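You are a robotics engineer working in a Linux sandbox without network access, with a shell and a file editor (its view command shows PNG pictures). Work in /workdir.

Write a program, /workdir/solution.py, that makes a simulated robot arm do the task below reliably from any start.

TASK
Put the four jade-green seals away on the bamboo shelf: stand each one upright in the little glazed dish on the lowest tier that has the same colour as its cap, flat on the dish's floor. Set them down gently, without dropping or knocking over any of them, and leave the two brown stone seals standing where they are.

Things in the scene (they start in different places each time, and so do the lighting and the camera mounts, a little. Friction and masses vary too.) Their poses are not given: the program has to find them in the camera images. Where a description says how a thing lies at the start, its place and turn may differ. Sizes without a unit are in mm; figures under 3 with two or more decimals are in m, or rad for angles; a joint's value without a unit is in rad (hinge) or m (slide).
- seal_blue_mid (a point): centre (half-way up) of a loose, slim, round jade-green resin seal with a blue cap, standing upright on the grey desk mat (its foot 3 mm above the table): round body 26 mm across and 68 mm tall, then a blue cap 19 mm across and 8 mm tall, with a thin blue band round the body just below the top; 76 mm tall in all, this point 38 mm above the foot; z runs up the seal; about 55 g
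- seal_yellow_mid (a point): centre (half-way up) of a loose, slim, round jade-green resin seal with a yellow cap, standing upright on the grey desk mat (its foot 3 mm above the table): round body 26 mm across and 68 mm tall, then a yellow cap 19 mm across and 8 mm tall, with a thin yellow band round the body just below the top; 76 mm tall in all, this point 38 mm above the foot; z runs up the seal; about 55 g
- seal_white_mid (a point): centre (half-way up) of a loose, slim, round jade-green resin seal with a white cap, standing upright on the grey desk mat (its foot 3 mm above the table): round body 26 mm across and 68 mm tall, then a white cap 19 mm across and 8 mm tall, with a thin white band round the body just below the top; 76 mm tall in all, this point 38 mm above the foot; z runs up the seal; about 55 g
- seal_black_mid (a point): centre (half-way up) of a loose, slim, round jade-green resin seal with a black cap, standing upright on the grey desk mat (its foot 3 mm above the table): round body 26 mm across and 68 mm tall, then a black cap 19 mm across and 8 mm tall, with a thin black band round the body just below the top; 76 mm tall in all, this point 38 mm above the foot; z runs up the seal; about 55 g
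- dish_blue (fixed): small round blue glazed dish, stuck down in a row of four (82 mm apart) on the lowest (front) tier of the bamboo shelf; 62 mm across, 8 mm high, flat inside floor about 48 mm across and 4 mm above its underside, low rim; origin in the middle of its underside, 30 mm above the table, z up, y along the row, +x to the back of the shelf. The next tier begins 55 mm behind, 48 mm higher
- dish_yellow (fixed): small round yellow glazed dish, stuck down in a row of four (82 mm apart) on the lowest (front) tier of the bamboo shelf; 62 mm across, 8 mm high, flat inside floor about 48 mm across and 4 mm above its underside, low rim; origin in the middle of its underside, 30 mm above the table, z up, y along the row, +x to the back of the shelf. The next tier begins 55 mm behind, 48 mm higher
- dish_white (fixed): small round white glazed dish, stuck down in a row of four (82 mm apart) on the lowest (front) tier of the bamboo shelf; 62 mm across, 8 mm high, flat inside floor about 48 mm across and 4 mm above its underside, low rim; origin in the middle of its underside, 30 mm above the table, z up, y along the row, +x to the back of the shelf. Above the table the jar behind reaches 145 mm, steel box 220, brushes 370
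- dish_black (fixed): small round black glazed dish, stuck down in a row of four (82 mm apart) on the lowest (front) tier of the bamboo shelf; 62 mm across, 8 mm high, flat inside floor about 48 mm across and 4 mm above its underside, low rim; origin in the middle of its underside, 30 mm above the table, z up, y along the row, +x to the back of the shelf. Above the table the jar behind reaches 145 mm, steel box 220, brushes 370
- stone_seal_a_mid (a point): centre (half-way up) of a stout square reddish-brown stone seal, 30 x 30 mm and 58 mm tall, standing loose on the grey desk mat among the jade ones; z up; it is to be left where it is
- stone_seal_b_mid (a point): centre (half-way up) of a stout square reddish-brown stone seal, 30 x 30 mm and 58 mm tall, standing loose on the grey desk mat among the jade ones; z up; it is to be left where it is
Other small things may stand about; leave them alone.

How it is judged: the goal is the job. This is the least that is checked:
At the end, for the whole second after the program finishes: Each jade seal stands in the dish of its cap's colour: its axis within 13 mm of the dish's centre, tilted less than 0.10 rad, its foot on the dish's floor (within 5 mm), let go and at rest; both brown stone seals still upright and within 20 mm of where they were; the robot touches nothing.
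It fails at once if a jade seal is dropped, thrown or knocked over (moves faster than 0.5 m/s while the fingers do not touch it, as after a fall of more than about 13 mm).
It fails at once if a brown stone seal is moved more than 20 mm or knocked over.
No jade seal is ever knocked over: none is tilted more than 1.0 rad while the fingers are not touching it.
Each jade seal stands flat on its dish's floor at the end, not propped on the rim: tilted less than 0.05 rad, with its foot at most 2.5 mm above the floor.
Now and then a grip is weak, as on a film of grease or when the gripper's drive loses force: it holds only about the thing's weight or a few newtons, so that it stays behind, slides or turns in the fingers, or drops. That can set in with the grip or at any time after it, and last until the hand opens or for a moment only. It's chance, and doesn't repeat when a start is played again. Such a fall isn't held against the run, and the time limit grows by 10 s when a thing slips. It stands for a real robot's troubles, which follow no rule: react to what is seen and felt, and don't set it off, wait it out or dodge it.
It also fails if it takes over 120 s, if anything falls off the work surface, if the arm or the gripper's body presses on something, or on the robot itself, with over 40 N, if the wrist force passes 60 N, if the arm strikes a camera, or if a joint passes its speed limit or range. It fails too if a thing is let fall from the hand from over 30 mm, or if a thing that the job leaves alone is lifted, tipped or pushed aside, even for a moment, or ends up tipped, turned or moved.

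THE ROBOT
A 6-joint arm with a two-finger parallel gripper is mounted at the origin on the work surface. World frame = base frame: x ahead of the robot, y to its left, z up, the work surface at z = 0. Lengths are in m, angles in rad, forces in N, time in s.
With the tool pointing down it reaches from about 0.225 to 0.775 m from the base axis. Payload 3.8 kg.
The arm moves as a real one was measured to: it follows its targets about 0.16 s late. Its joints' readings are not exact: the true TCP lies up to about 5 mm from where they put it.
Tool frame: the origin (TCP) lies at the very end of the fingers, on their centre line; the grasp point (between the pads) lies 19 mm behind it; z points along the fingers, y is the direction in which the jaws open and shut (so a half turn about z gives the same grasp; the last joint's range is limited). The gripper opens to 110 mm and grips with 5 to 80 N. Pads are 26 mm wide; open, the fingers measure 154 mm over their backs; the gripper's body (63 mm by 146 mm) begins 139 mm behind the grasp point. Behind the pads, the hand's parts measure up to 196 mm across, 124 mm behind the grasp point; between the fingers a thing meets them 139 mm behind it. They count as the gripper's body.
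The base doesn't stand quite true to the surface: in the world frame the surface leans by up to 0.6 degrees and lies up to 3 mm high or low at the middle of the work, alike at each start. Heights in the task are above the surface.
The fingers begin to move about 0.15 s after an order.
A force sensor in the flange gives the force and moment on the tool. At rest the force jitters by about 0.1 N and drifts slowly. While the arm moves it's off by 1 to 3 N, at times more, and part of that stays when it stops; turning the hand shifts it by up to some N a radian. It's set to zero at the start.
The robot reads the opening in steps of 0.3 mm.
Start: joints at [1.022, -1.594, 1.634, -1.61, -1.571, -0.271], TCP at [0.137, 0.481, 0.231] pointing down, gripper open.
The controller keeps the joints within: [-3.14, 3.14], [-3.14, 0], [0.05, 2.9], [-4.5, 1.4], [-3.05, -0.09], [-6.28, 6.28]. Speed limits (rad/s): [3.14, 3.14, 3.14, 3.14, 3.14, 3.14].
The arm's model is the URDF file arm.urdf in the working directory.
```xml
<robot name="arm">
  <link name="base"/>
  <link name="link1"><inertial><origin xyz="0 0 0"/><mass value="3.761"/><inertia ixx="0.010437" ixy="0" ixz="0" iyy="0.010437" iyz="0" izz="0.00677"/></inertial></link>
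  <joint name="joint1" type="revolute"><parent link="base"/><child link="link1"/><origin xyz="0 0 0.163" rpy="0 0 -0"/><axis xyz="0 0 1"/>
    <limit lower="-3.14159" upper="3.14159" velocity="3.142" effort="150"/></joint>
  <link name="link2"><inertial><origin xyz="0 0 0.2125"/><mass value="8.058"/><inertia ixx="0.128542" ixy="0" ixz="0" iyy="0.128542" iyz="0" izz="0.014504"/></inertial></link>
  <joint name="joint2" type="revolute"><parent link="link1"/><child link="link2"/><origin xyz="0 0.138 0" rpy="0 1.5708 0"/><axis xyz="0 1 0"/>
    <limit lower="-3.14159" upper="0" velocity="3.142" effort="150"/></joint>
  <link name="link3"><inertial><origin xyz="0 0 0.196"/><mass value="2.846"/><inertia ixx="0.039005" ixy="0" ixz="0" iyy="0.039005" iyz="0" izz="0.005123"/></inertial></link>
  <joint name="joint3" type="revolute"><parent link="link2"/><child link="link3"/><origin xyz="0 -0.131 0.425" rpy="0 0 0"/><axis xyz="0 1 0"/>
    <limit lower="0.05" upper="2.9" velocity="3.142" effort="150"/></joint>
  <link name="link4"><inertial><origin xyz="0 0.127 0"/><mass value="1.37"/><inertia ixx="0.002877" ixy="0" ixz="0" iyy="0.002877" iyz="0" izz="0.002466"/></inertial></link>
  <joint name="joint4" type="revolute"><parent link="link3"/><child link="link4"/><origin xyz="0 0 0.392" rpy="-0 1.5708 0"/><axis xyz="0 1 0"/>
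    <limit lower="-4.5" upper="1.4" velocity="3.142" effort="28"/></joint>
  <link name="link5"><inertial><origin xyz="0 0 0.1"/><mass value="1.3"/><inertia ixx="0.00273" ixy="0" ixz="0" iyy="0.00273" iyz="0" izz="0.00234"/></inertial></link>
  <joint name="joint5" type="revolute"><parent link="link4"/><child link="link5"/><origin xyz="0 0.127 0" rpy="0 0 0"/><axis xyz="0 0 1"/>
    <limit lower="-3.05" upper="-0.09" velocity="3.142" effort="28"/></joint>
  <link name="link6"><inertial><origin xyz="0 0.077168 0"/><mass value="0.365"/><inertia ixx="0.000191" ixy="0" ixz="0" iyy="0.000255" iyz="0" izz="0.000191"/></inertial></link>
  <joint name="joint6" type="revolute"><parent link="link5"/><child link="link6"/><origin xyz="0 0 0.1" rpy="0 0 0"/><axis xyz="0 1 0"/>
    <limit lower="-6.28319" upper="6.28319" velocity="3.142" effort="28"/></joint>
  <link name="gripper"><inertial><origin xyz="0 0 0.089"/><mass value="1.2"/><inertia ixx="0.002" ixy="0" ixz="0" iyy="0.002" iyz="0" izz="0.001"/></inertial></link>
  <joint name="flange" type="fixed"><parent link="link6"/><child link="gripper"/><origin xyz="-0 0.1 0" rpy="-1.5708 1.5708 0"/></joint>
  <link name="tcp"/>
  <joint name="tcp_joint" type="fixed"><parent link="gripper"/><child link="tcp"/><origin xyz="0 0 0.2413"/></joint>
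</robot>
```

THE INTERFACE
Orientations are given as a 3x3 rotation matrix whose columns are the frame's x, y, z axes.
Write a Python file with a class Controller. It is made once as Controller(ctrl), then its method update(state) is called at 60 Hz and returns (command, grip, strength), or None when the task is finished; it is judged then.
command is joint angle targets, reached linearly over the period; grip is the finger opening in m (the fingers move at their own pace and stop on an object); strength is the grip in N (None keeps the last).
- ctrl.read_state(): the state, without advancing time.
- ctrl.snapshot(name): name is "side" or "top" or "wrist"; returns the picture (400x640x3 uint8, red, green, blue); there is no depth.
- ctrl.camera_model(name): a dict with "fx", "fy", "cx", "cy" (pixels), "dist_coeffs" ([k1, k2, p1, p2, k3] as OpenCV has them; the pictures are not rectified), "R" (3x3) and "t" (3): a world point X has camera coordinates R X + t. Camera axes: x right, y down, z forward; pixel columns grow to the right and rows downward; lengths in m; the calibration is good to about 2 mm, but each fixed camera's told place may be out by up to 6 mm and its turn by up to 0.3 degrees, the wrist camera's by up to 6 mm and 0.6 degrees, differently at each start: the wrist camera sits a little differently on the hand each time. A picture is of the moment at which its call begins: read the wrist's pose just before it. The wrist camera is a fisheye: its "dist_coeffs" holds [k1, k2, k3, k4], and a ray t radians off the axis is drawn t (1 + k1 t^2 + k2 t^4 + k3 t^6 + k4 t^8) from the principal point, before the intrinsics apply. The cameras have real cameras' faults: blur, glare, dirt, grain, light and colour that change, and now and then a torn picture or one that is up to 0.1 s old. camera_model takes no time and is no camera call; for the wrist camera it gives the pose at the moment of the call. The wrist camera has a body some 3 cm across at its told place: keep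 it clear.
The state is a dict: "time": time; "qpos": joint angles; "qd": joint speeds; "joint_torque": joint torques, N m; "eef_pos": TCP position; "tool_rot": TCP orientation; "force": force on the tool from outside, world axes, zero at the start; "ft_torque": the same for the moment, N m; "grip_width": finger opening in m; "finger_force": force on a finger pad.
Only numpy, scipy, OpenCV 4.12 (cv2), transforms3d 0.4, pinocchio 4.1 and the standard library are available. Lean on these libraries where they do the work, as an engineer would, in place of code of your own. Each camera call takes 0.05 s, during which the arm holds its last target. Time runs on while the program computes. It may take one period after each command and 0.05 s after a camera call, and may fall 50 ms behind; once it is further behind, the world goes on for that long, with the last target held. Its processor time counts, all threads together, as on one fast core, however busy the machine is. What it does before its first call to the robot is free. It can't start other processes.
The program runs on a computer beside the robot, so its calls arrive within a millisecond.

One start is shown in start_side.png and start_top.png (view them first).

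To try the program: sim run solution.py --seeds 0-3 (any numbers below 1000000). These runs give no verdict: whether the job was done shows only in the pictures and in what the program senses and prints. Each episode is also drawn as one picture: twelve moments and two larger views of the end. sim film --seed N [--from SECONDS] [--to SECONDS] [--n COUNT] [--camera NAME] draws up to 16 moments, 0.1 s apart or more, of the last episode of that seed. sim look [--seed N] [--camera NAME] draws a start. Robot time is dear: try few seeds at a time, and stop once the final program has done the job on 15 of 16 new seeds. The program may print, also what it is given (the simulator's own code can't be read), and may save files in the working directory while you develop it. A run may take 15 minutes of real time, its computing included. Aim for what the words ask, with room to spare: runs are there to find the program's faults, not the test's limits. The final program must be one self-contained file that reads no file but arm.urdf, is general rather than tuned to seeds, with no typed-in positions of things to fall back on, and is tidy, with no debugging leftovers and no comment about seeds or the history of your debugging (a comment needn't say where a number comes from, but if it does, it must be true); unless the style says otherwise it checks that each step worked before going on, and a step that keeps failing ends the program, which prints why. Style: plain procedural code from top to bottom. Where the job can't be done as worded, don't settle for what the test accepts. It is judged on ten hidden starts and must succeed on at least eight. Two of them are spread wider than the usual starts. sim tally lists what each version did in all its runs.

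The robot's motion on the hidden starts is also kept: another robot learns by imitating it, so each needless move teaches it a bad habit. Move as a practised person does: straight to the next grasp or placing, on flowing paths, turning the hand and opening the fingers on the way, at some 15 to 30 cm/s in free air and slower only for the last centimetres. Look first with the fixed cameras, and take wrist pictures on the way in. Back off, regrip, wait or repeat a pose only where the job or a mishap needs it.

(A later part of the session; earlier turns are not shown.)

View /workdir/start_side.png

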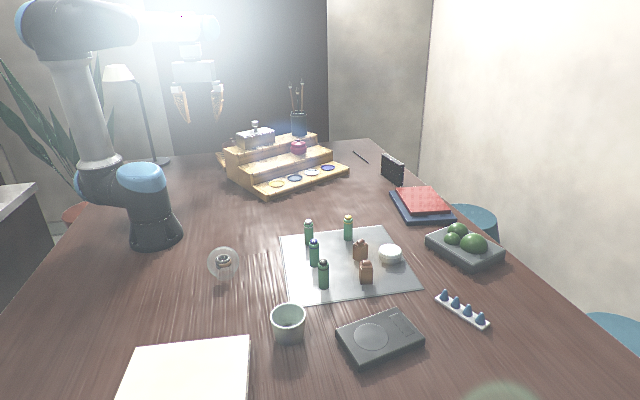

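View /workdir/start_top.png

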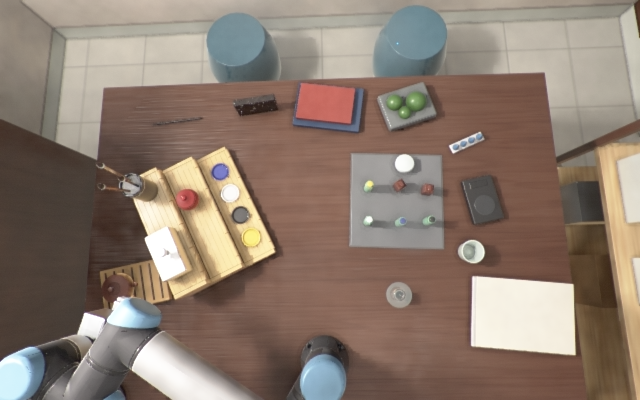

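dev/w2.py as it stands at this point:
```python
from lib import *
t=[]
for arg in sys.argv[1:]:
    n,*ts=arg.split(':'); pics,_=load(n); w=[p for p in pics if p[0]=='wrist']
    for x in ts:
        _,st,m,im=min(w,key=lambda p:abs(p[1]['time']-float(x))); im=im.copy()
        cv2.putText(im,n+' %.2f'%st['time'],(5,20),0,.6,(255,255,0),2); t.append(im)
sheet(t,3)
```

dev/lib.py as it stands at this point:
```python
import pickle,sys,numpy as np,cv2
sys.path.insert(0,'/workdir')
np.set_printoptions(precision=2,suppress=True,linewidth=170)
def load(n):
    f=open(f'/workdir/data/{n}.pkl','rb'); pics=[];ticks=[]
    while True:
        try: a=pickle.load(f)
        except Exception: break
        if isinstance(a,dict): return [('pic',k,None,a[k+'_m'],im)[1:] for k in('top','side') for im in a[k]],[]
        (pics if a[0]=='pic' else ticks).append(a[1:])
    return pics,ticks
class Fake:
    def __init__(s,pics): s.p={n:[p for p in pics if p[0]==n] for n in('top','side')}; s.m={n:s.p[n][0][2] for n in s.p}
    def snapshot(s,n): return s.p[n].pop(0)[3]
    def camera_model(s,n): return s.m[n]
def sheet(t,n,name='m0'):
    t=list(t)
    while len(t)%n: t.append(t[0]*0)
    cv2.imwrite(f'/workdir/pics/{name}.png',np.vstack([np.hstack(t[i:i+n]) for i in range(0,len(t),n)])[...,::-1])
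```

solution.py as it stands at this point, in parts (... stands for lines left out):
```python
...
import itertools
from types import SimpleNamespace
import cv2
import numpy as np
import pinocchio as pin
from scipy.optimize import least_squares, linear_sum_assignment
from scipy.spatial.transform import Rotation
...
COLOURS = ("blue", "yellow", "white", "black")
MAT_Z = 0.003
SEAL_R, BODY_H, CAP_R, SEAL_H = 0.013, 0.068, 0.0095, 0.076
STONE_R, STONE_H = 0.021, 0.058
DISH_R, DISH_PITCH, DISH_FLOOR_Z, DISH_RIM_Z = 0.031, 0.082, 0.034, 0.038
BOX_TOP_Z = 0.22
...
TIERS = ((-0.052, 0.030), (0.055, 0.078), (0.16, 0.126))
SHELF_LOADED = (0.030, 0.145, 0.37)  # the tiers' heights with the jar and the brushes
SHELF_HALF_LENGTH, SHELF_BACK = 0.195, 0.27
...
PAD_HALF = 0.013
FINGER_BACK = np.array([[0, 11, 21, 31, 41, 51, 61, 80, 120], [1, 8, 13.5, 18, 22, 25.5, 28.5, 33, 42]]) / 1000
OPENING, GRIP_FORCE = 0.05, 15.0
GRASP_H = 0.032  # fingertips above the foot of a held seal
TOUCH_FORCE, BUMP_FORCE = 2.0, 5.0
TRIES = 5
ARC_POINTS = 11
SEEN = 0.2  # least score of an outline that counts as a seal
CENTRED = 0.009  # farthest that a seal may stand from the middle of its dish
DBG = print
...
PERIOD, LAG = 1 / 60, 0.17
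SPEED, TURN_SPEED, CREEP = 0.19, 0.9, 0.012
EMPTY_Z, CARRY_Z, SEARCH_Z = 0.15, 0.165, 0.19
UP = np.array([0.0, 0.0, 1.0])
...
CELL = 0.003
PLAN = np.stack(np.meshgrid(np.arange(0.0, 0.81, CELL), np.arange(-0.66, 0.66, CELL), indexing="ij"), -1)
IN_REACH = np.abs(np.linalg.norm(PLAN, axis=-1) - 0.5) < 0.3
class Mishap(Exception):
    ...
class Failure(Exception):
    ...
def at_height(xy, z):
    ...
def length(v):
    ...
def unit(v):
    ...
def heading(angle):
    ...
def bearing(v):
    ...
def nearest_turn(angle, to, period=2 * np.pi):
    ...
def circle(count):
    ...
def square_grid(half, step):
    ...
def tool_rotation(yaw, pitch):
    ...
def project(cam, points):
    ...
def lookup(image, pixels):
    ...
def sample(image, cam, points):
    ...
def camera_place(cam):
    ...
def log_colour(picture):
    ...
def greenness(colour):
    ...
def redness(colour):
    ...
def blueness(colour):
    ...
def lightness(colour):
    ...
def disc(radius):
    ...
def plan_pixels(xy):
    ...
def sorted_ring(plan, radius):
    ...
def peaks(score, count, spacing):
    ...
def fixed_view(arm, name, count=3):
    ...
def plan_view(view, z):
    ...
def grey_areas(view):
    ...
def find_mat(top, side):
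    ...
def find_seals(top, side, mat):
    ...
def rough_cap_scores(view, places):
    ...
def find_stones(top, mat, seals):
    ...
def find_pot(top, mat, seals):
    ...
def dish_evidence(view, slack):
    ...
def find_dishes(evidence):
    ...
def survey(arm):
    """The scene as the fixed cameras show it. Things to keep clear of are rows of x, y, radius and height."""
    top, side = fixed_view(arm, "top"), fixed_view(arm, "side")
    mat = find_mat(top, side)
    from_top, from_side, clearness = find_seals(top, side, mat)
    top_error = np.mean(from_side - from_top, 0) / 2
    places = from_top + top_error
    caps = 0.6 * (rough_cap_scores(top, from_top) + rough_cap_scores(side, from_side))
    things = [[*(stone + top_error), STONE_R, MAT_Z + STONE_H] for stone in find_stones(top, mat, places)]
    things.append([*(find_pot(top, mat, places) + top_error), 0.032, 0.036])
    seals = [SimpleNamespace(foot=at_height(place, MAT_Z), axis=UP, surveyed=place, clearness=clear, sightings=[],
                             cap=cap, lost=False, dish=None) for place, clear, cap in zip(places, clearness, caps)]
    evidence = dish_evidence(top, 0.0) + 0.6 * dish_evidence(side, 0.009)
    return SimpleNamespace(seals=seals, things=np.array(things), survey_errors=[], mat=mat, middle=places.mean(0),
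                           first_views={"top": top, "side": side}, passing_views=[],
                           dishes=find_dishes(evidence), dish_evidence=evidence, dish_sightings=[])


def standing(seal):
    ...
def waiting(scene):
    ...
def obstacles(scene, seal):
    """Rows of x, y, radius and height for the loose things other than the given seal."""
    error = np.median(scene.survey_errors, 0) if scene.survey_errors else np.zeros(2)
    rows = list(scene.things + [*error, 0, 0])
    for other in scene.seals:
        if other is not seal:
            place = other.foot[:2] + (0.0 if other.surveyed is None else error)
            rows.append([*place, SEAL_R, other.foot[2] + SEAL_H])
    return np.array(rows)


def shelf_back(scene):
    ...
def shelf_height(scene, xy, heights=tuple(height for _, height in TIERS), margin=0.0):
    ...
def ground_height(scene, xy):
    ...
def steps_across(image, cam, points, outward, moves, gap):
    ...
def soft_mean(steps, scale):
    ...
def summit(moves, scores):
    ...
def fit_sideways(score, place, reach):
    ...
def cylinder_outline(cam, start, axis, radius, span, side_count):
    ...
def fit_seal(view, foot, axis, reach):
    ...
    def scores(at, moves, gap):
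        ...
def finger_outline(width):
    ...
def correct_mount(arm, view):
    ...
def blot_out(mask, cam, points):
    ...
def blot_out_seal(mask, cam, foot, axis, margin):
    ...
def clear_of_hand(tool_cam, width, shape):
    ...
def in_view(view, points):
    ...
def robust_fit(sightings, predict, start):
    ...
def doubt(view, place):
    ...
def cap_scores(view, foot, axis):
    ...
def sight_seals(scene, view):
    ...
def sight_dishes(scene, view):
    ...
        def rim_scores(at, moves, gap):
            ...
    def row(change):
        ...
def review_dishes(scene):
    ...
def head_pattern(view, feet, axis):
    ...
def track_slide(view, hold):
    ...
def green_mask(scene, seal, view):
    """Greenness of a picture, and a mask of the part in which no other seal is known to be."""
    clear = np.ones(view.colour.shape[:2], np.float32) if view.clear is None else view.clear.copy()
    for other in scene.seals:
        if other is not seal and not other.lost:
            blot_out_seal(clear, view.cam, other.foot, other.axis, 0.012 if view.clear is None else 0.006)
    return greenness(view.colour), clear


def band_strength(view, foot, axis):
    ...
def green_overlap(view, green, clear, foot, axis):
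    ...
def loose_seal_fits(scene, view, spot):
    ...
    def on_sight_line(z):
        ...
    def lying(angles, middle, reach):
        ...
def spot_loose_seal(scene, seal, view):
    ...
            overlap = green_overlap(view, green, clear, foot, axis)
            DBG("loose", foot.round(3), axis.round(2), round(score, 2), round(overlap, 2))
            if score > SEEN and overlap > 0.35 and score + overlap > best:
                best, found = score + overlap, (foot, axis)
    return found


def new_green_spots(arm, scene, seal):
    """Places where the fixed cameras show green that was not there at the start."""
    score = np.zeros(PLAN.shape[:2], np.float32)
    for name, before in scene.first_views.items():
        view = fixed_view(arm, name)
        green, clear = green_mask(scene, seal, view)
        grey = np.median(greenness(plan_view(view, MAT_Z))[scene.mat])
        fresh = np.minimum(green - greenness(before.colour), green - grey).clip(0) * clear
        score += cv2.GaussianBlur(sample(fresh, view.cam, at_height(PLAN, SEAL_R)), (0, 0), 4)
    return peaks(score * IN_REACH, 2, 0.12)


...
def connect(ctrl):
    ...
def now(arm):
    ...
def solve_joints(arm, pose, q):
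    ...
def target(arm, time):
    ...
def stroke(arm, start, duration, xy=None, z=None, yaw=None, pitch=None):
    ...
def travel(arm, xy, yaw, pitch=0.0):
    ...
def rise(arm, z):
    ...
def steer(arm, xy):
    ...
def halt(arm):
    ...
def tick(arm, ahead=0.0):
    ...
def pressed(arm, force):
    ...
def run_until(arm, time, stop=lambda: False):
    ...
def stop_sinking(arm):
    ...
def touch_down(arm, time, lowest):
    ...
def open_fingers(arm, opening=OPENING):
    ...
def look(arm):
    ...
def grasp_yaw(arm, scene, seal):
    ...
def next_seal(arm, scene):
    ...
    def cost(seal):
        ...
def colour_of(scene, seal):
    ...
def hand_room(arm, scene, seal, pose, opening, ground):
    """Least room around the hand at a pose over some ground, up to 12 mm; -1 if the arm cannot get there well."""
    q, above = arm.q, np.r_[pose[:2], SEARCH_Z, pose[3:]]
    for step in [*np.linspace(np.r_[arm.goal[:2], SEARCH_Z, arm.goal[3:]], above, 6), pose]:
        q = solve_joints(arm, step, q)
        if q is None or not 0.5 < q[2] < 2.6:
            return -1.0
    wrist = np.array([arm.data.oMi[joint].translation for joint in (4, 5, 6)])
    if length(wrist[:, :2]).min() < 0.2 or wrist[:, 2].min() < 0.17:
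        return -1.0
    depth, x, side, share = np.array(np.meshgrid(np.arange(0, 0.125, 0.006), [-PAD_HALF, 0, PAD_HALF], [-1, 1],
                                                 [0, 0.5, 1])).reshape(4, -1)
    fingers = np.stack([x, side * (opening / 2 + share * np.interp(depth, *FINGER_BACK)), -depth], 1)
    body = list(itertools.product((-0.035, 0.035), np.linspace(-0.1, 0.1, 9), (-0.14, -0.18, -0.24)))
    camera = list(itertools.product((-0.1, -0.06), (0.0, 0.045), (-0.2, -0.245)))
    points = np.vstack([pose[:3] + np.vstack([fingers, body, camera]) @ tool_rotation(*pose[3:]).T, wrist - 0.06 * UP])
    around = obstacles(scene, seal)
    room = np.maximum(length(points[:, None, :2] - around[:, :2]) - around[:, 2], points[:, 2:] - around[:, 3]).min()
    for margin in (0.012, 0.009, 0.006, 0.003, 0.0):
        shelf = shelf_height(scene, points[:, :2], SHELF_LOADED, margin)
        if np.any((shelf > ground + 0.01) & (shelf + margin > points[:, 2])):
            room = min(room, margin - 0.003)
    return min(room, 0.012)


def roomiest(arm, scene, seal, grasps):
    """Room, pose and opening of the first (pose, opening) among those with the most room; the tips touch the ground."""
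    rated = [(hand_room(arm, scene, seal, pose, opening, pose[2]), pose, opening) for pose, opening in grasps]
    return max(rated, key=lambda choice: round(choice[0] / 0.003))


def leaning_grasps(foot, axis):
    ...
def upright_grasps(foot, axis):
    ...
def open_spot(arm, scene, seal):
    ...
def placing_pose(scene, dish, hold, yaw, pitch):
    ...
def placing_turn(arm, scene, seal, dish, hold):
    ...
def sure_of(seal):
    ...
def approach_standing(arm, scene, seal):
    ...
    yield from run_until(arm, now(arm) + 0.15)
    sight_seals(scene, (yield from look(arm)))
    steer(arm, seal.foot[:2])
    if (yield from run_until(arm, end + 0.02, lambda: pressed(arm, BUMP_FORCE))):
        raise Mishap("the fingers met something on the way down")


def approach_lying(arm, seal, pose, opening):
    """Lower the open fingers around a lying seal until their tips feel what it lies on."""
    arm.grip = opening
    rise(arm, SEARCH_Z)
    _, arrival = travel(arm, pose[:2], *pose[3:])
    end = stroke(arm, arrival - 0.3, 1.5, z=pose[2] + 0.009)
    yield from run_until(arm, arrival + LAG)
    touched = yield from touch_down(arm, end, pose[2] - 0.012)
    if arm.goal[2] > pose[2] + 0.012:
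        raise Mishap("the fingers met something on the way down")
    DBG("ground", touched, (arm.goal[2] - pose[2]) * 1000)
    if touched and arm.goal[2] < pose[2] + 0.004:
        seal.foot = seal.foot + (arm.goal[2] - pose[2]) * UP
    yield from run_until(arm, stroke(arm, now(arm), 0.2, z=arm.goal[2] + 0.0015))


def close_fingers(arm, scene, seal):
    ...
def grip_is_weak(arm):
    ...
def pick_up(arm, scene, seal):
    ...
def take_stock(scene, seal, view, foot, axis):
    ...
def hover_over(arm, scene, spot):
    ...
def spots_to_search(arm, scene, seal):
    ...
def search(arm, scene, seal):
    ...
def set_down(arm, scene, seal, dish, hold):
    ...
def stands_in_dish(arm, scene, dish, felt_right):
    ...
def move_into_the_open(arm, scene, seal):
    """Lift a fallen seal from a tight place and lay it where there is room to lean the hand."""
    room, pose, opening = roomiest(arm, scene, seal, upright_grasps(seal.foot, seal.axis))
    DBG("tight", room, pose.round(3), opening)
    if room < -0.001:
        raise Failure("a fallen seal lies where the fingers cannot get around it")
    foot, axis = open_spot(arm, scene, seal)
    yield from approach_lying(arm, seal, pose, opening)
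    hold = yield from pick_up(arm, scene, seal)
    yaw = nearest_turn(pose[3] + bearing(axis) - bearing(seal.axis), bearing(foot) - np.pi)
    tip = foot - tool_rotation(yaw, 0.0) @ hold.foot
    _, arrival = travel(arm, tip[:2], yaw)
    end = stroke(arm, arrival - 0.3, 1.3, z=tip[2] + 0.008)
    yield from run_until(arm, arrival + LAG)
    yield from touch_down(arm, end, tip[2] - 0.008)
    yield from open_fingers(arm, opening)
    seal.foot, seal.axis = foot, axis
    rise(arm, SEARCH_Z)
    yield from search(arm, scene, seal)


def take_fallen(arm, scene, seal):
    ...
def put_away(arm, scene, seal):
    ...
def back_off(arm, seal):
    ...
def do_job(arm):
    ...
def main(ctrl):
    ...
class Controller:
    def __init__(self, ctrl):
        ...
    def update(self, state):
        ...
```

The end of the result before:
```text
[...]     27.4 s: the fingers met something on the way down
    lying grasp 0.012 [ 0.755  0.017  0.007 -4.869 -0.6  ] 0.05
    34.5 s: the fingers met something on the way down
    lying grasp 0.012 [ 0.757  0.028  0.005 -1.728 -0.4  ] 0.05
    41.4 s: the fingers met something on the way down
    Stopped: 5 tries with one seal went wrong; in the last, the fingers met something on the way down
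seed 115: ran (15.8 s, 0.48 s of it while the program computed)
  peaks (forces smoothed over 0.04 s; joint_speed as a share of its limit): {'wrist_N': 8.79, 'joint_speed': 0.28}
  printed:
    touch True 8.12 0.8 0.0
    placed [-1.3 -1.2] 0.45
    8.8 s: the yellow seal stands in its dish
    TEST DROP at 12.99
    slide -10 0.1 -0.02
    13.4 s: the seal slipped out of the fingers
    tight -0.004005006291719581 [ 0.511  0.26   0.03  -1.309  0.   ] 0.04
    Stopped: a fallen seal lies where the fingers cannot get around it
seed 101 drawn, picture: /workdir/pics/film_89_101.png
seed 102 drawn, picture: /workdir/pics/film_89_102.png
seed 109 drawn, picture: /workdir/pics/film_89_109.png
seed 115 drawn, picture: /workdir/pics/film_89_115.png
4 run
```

```bash
cd /workdir; python dev/w2.py d101:36:39.5:41 d109:17:22:29 d115:14:20 d101:26.6; python - <<'E'
import sys; sys.path.insert(0,'dev')
from lib import *
import glob,os
for f in glob.glob('data/e1??.pkl')+['data/e1.pkl','data/e6.pkl','data/e0.pkl']:
    _,t=load(os.path.basename(f)[:-4]); F=np.array([s['force'][2] for s,_ in t]);Z=np.array([s['eef_pos'][2] for s,_ in t]);G=np.array([r[1] if r else 1 for _,r in t])
    for i in range(20,len(t)):
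        p=min(F[i-1:i+1])-np.median(F[i-19:i+1])
        if Z[i]<Z[i-1]-2e-5 and G[i]>0 and .037<Z[i]<.125 and t[i][0]['eef_pos'][1]<.05 and p>2.5: print(f,t[i][0]['time'],t[i][0]['eef_pos'],t[i][0]['grip_width'],p)
E
```

View /workdir/pics/m0.png

```text
data/e114.pkl 16.9917 [0.45 0.03 0.07] 0.023407 5.277720002443708
data/e114.pkl 17.0083 [0.45 0.03 0.07] 0.023407 8.273992487143996
data/e114.pkl 17.025 [0.45 0.03 0.07] 0.023407 10.255660772959885
data/e114.pkl 17.0417 [0.45 0.03 0.07] 0.023407 12.452325137132888
```

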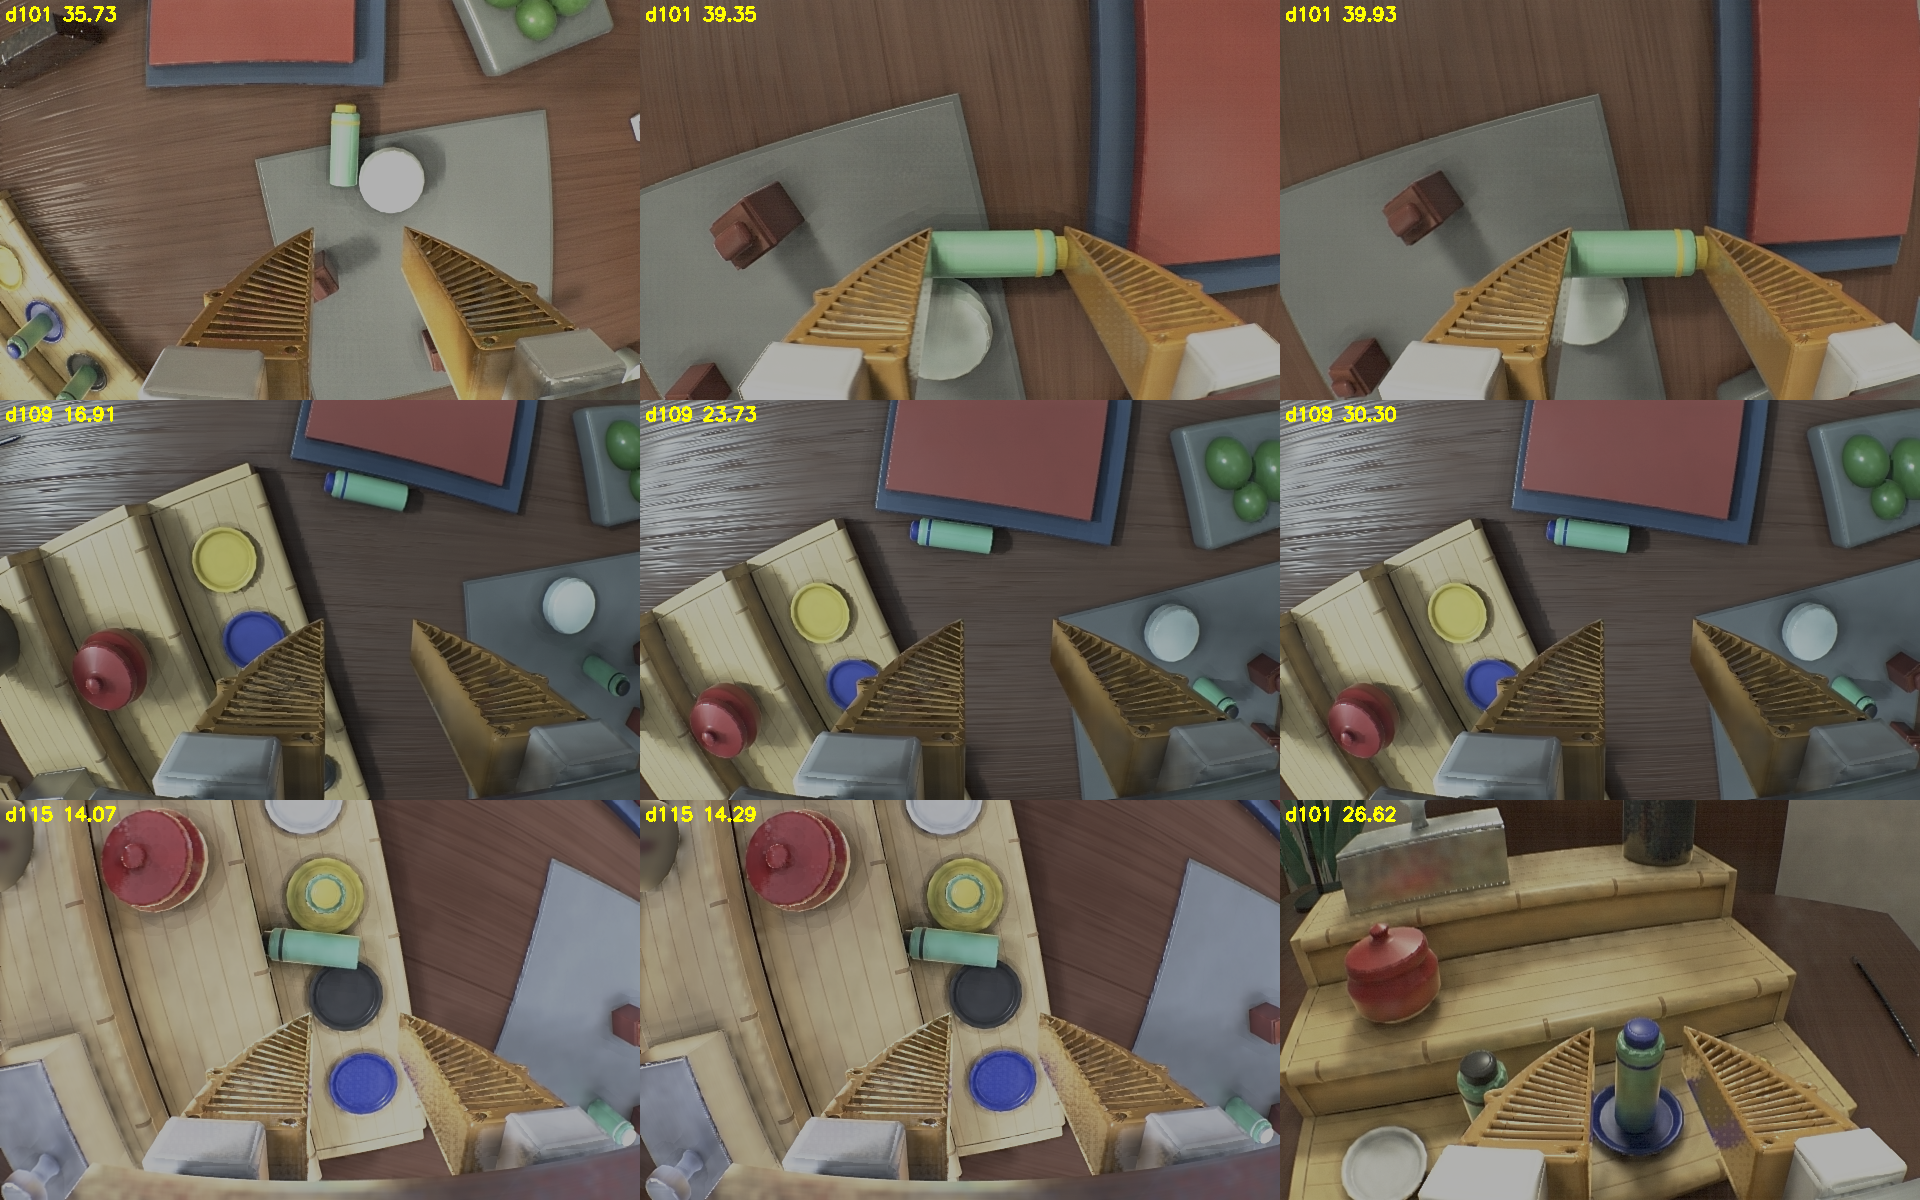

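```bash
cd /workdir; python - <<'E'
s=open('/workdir/solution.py').read()
def rep(a,b):
    global s
    assert a in s,a
    s=s.replace(a,b)
rep("def new_green_spots",'''def clutter_around(scene, view, foot, axis):
    """Places near a fallen seal that look unlike the bare table, and are not mat, shelf or seal."""
    places = foot[:2] + axis[:2] * SEAL_H / 2 + square_grid(0.12, 0.004)
    clear = view.clear.copy()
    blot_out_seal(clear, view.cam, foot, axis, 0.004)
    pixels = project(view.cam, at_height(places, 0.02))
    table = ((lookup(clear, pixels) > 0.5) & (lookup(np.float32(scene.mat), plan_pixels(places)) == 0)
             & (shelf_height(scene, places, margin=0.012) == 0))
    if table.sum() < 300:
        return np.zeros((0, 2))
    colour = lookup(cv2.blur(view.colour, (5, 5)), pixels[table])
    tint = np.stack([redness(colour), blueness(colour)], 1)
    unlike = places[table][length(tint - np.median(tint, 0)) > 0.3]
    return unlike[length(unlike - places.mean(0)) < 0.08]


def new_green_spots''')
rep("survey_errors=[], mat=mat, middle=places.mean(0),","survey_errors=[], clutter=np.zeros((0, 2)),\n                           mat=mat, middle=places.mean(0),")
rep("    for other in scene.seals:\n        if other.dish is not None and in_view","    scene.clutter = clutter_around(scene, view, foot, axis)\n    for other in scene.seals:\n        if other.dish is not None and in_view")
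rep("    return min(room, 0.012)\n",'''    low = points[points[:, 2] < 0.025, :2]
    return min(room, 0.012, length(low[:, None] - scene.clutter).min(initial=1.0) - 0.002)
''')
rep("def approach_lying(arm, seal,","def approach_lying(arm, scene, seal,"); rep("approach_lying(arm, seal,","approach_lying(arm, scene, seal,")
rep('''    end = stroke(arm, arrival - 0.3, 1.5, z=pose[2] + 0.009)
''','''    near = stroke(arm, arrival - 0.3, 1.1, z=pose[2] + 0.045)
    end = stroke(arm, near - 0.3, 1.4, z=pose[2] + 0.009)
''')
rep('''    if arm.goal[2] > pose[2] + 0.012:
''','''    if arm.goal[2] > pose[2] + 0.012:
        tips = pose[:2] + np.outer([-0.5, 0.5], opening * heading(pose[3] + np.pi / 2))
        scene.things = np.vstack([scene.things] + [[*tip, 0.005, arm.goal[2]] for tip in tips])
''')
rep("    if room < -0.001:","    if room < -0.002:")
rep('''    rated = [(hand_room''','''    rated = [(hand_room''')
open('/workdir/solution.py','w').write(s)
E
cat > dev/t12.py <<'E'
from lib import *
import solution as S
from solution import *
S.DBG=lambda *a:0
out=[]
for n,t in (('d109',16.91),('d101',35.73),('d8',10.55),('d102',17),('d7',31),('d12',19)):
    pics,ticks=load(n); sc=survey(SimpleNamespace(ctrl=Fake(pics))); _,st,m,im=min([p for p in pics if p[0]=='wrist'],key=lambda p:abs(p[1]['time']-t))
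    class C:
        def read_state(s): return st
    arm=connect(C()); arm.goal[3]=nearest_turn(arm.goal[3],-3)
    tc=dict(m,R=m['R']@st['tool_rot'],t=m['R']@st['eef_pos']+m['t']); v=SimpleNamespace(colour=log_colour(im),cam=m,clear=clear_of_hand(tc,.05,(400,640)))
    seal=sc.seals[0]; seal.foot,seal.axis=spot_loose_seal(sc,seal,v); sc.clutter=clutter_around(sc,v,seal.foot,seal.axis)
    a=roomiest(arm,sc,seal,leaning_grasps(seal.foot,seal.axis)); b=roomiest(arm,sc,seal,upright_grasps(seal.foot,seal.axis)); print(n,len(sc.clutter),a,b)
    im=im.copy()
    for u in project(m,at_height(sc.clutter,.02)): cv2.circle(im,tuple(np.int32(u)),1,(255,255,0),-1)
    _,p,o=a if a[0]>=.005 else b
    for sg in(-1,1): cv2.line(im,*map(tuple,np.int32(project(m,p[:3]+np.array([[-.013,sg*o/2,0],[.013,sg*o/2,0]])@tool_rotation(*p[3:]).T))),(255,0,0),2)
    out.append(im)
sheet(out,3)
E
python dev/t12.py
```

View /workdir/pics/m0.png

```text
d109 348 (np.float64(-0.0014947977971440489), array([ 0.76,  0.03,  0.01, -1.73, -0.4 ]), 0.05) (np.float64(0.00838409255142202), array([ 0.75,  0.02,  0.  , -3.3 ,  0.  ]), 0.094)
d101 0 (0.012, array([ 0.47,  0.25,  0.06, -3.14, -0.6 ]), 0.05) (0.012, array([ 0.47,  0.25,  0.06, -1.57,  0.  ]), 0.094)
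d8 107 (-1.0, array([ 0.78,  0.13,  0.01, -2.25, -0.6 ]), 0.05) (np.float64(0.011515727135378802), array([ 0.79,  0.14,  0.  , -2.25,  0.  ]), 0.04)
d102 0 (0.009000000000000001, array([ 0.38,  0.05,  0.01, -1.05, -0.4 ]), 0.05) (0.012, array([ 0.38,  0.05,  0.  , -4.19,  0.  ]), 0.04)
d7 0 (0.012, array([ 0.51,  0.02,  0.01, -2.3 , -0.6 ]), 0.05) (0.012, array([ 0.51,  0.02,  0.  , -2.3 ,  0.  ]), 0.04)
d12 0 (0.012, array([ 0.66,  0.14,  0.01, -2.36, -0.4 ]), 0.05) (0.012, array([ 0.66,  0.14,  0.  , -2.36,  0.  ]), 0.04)
```

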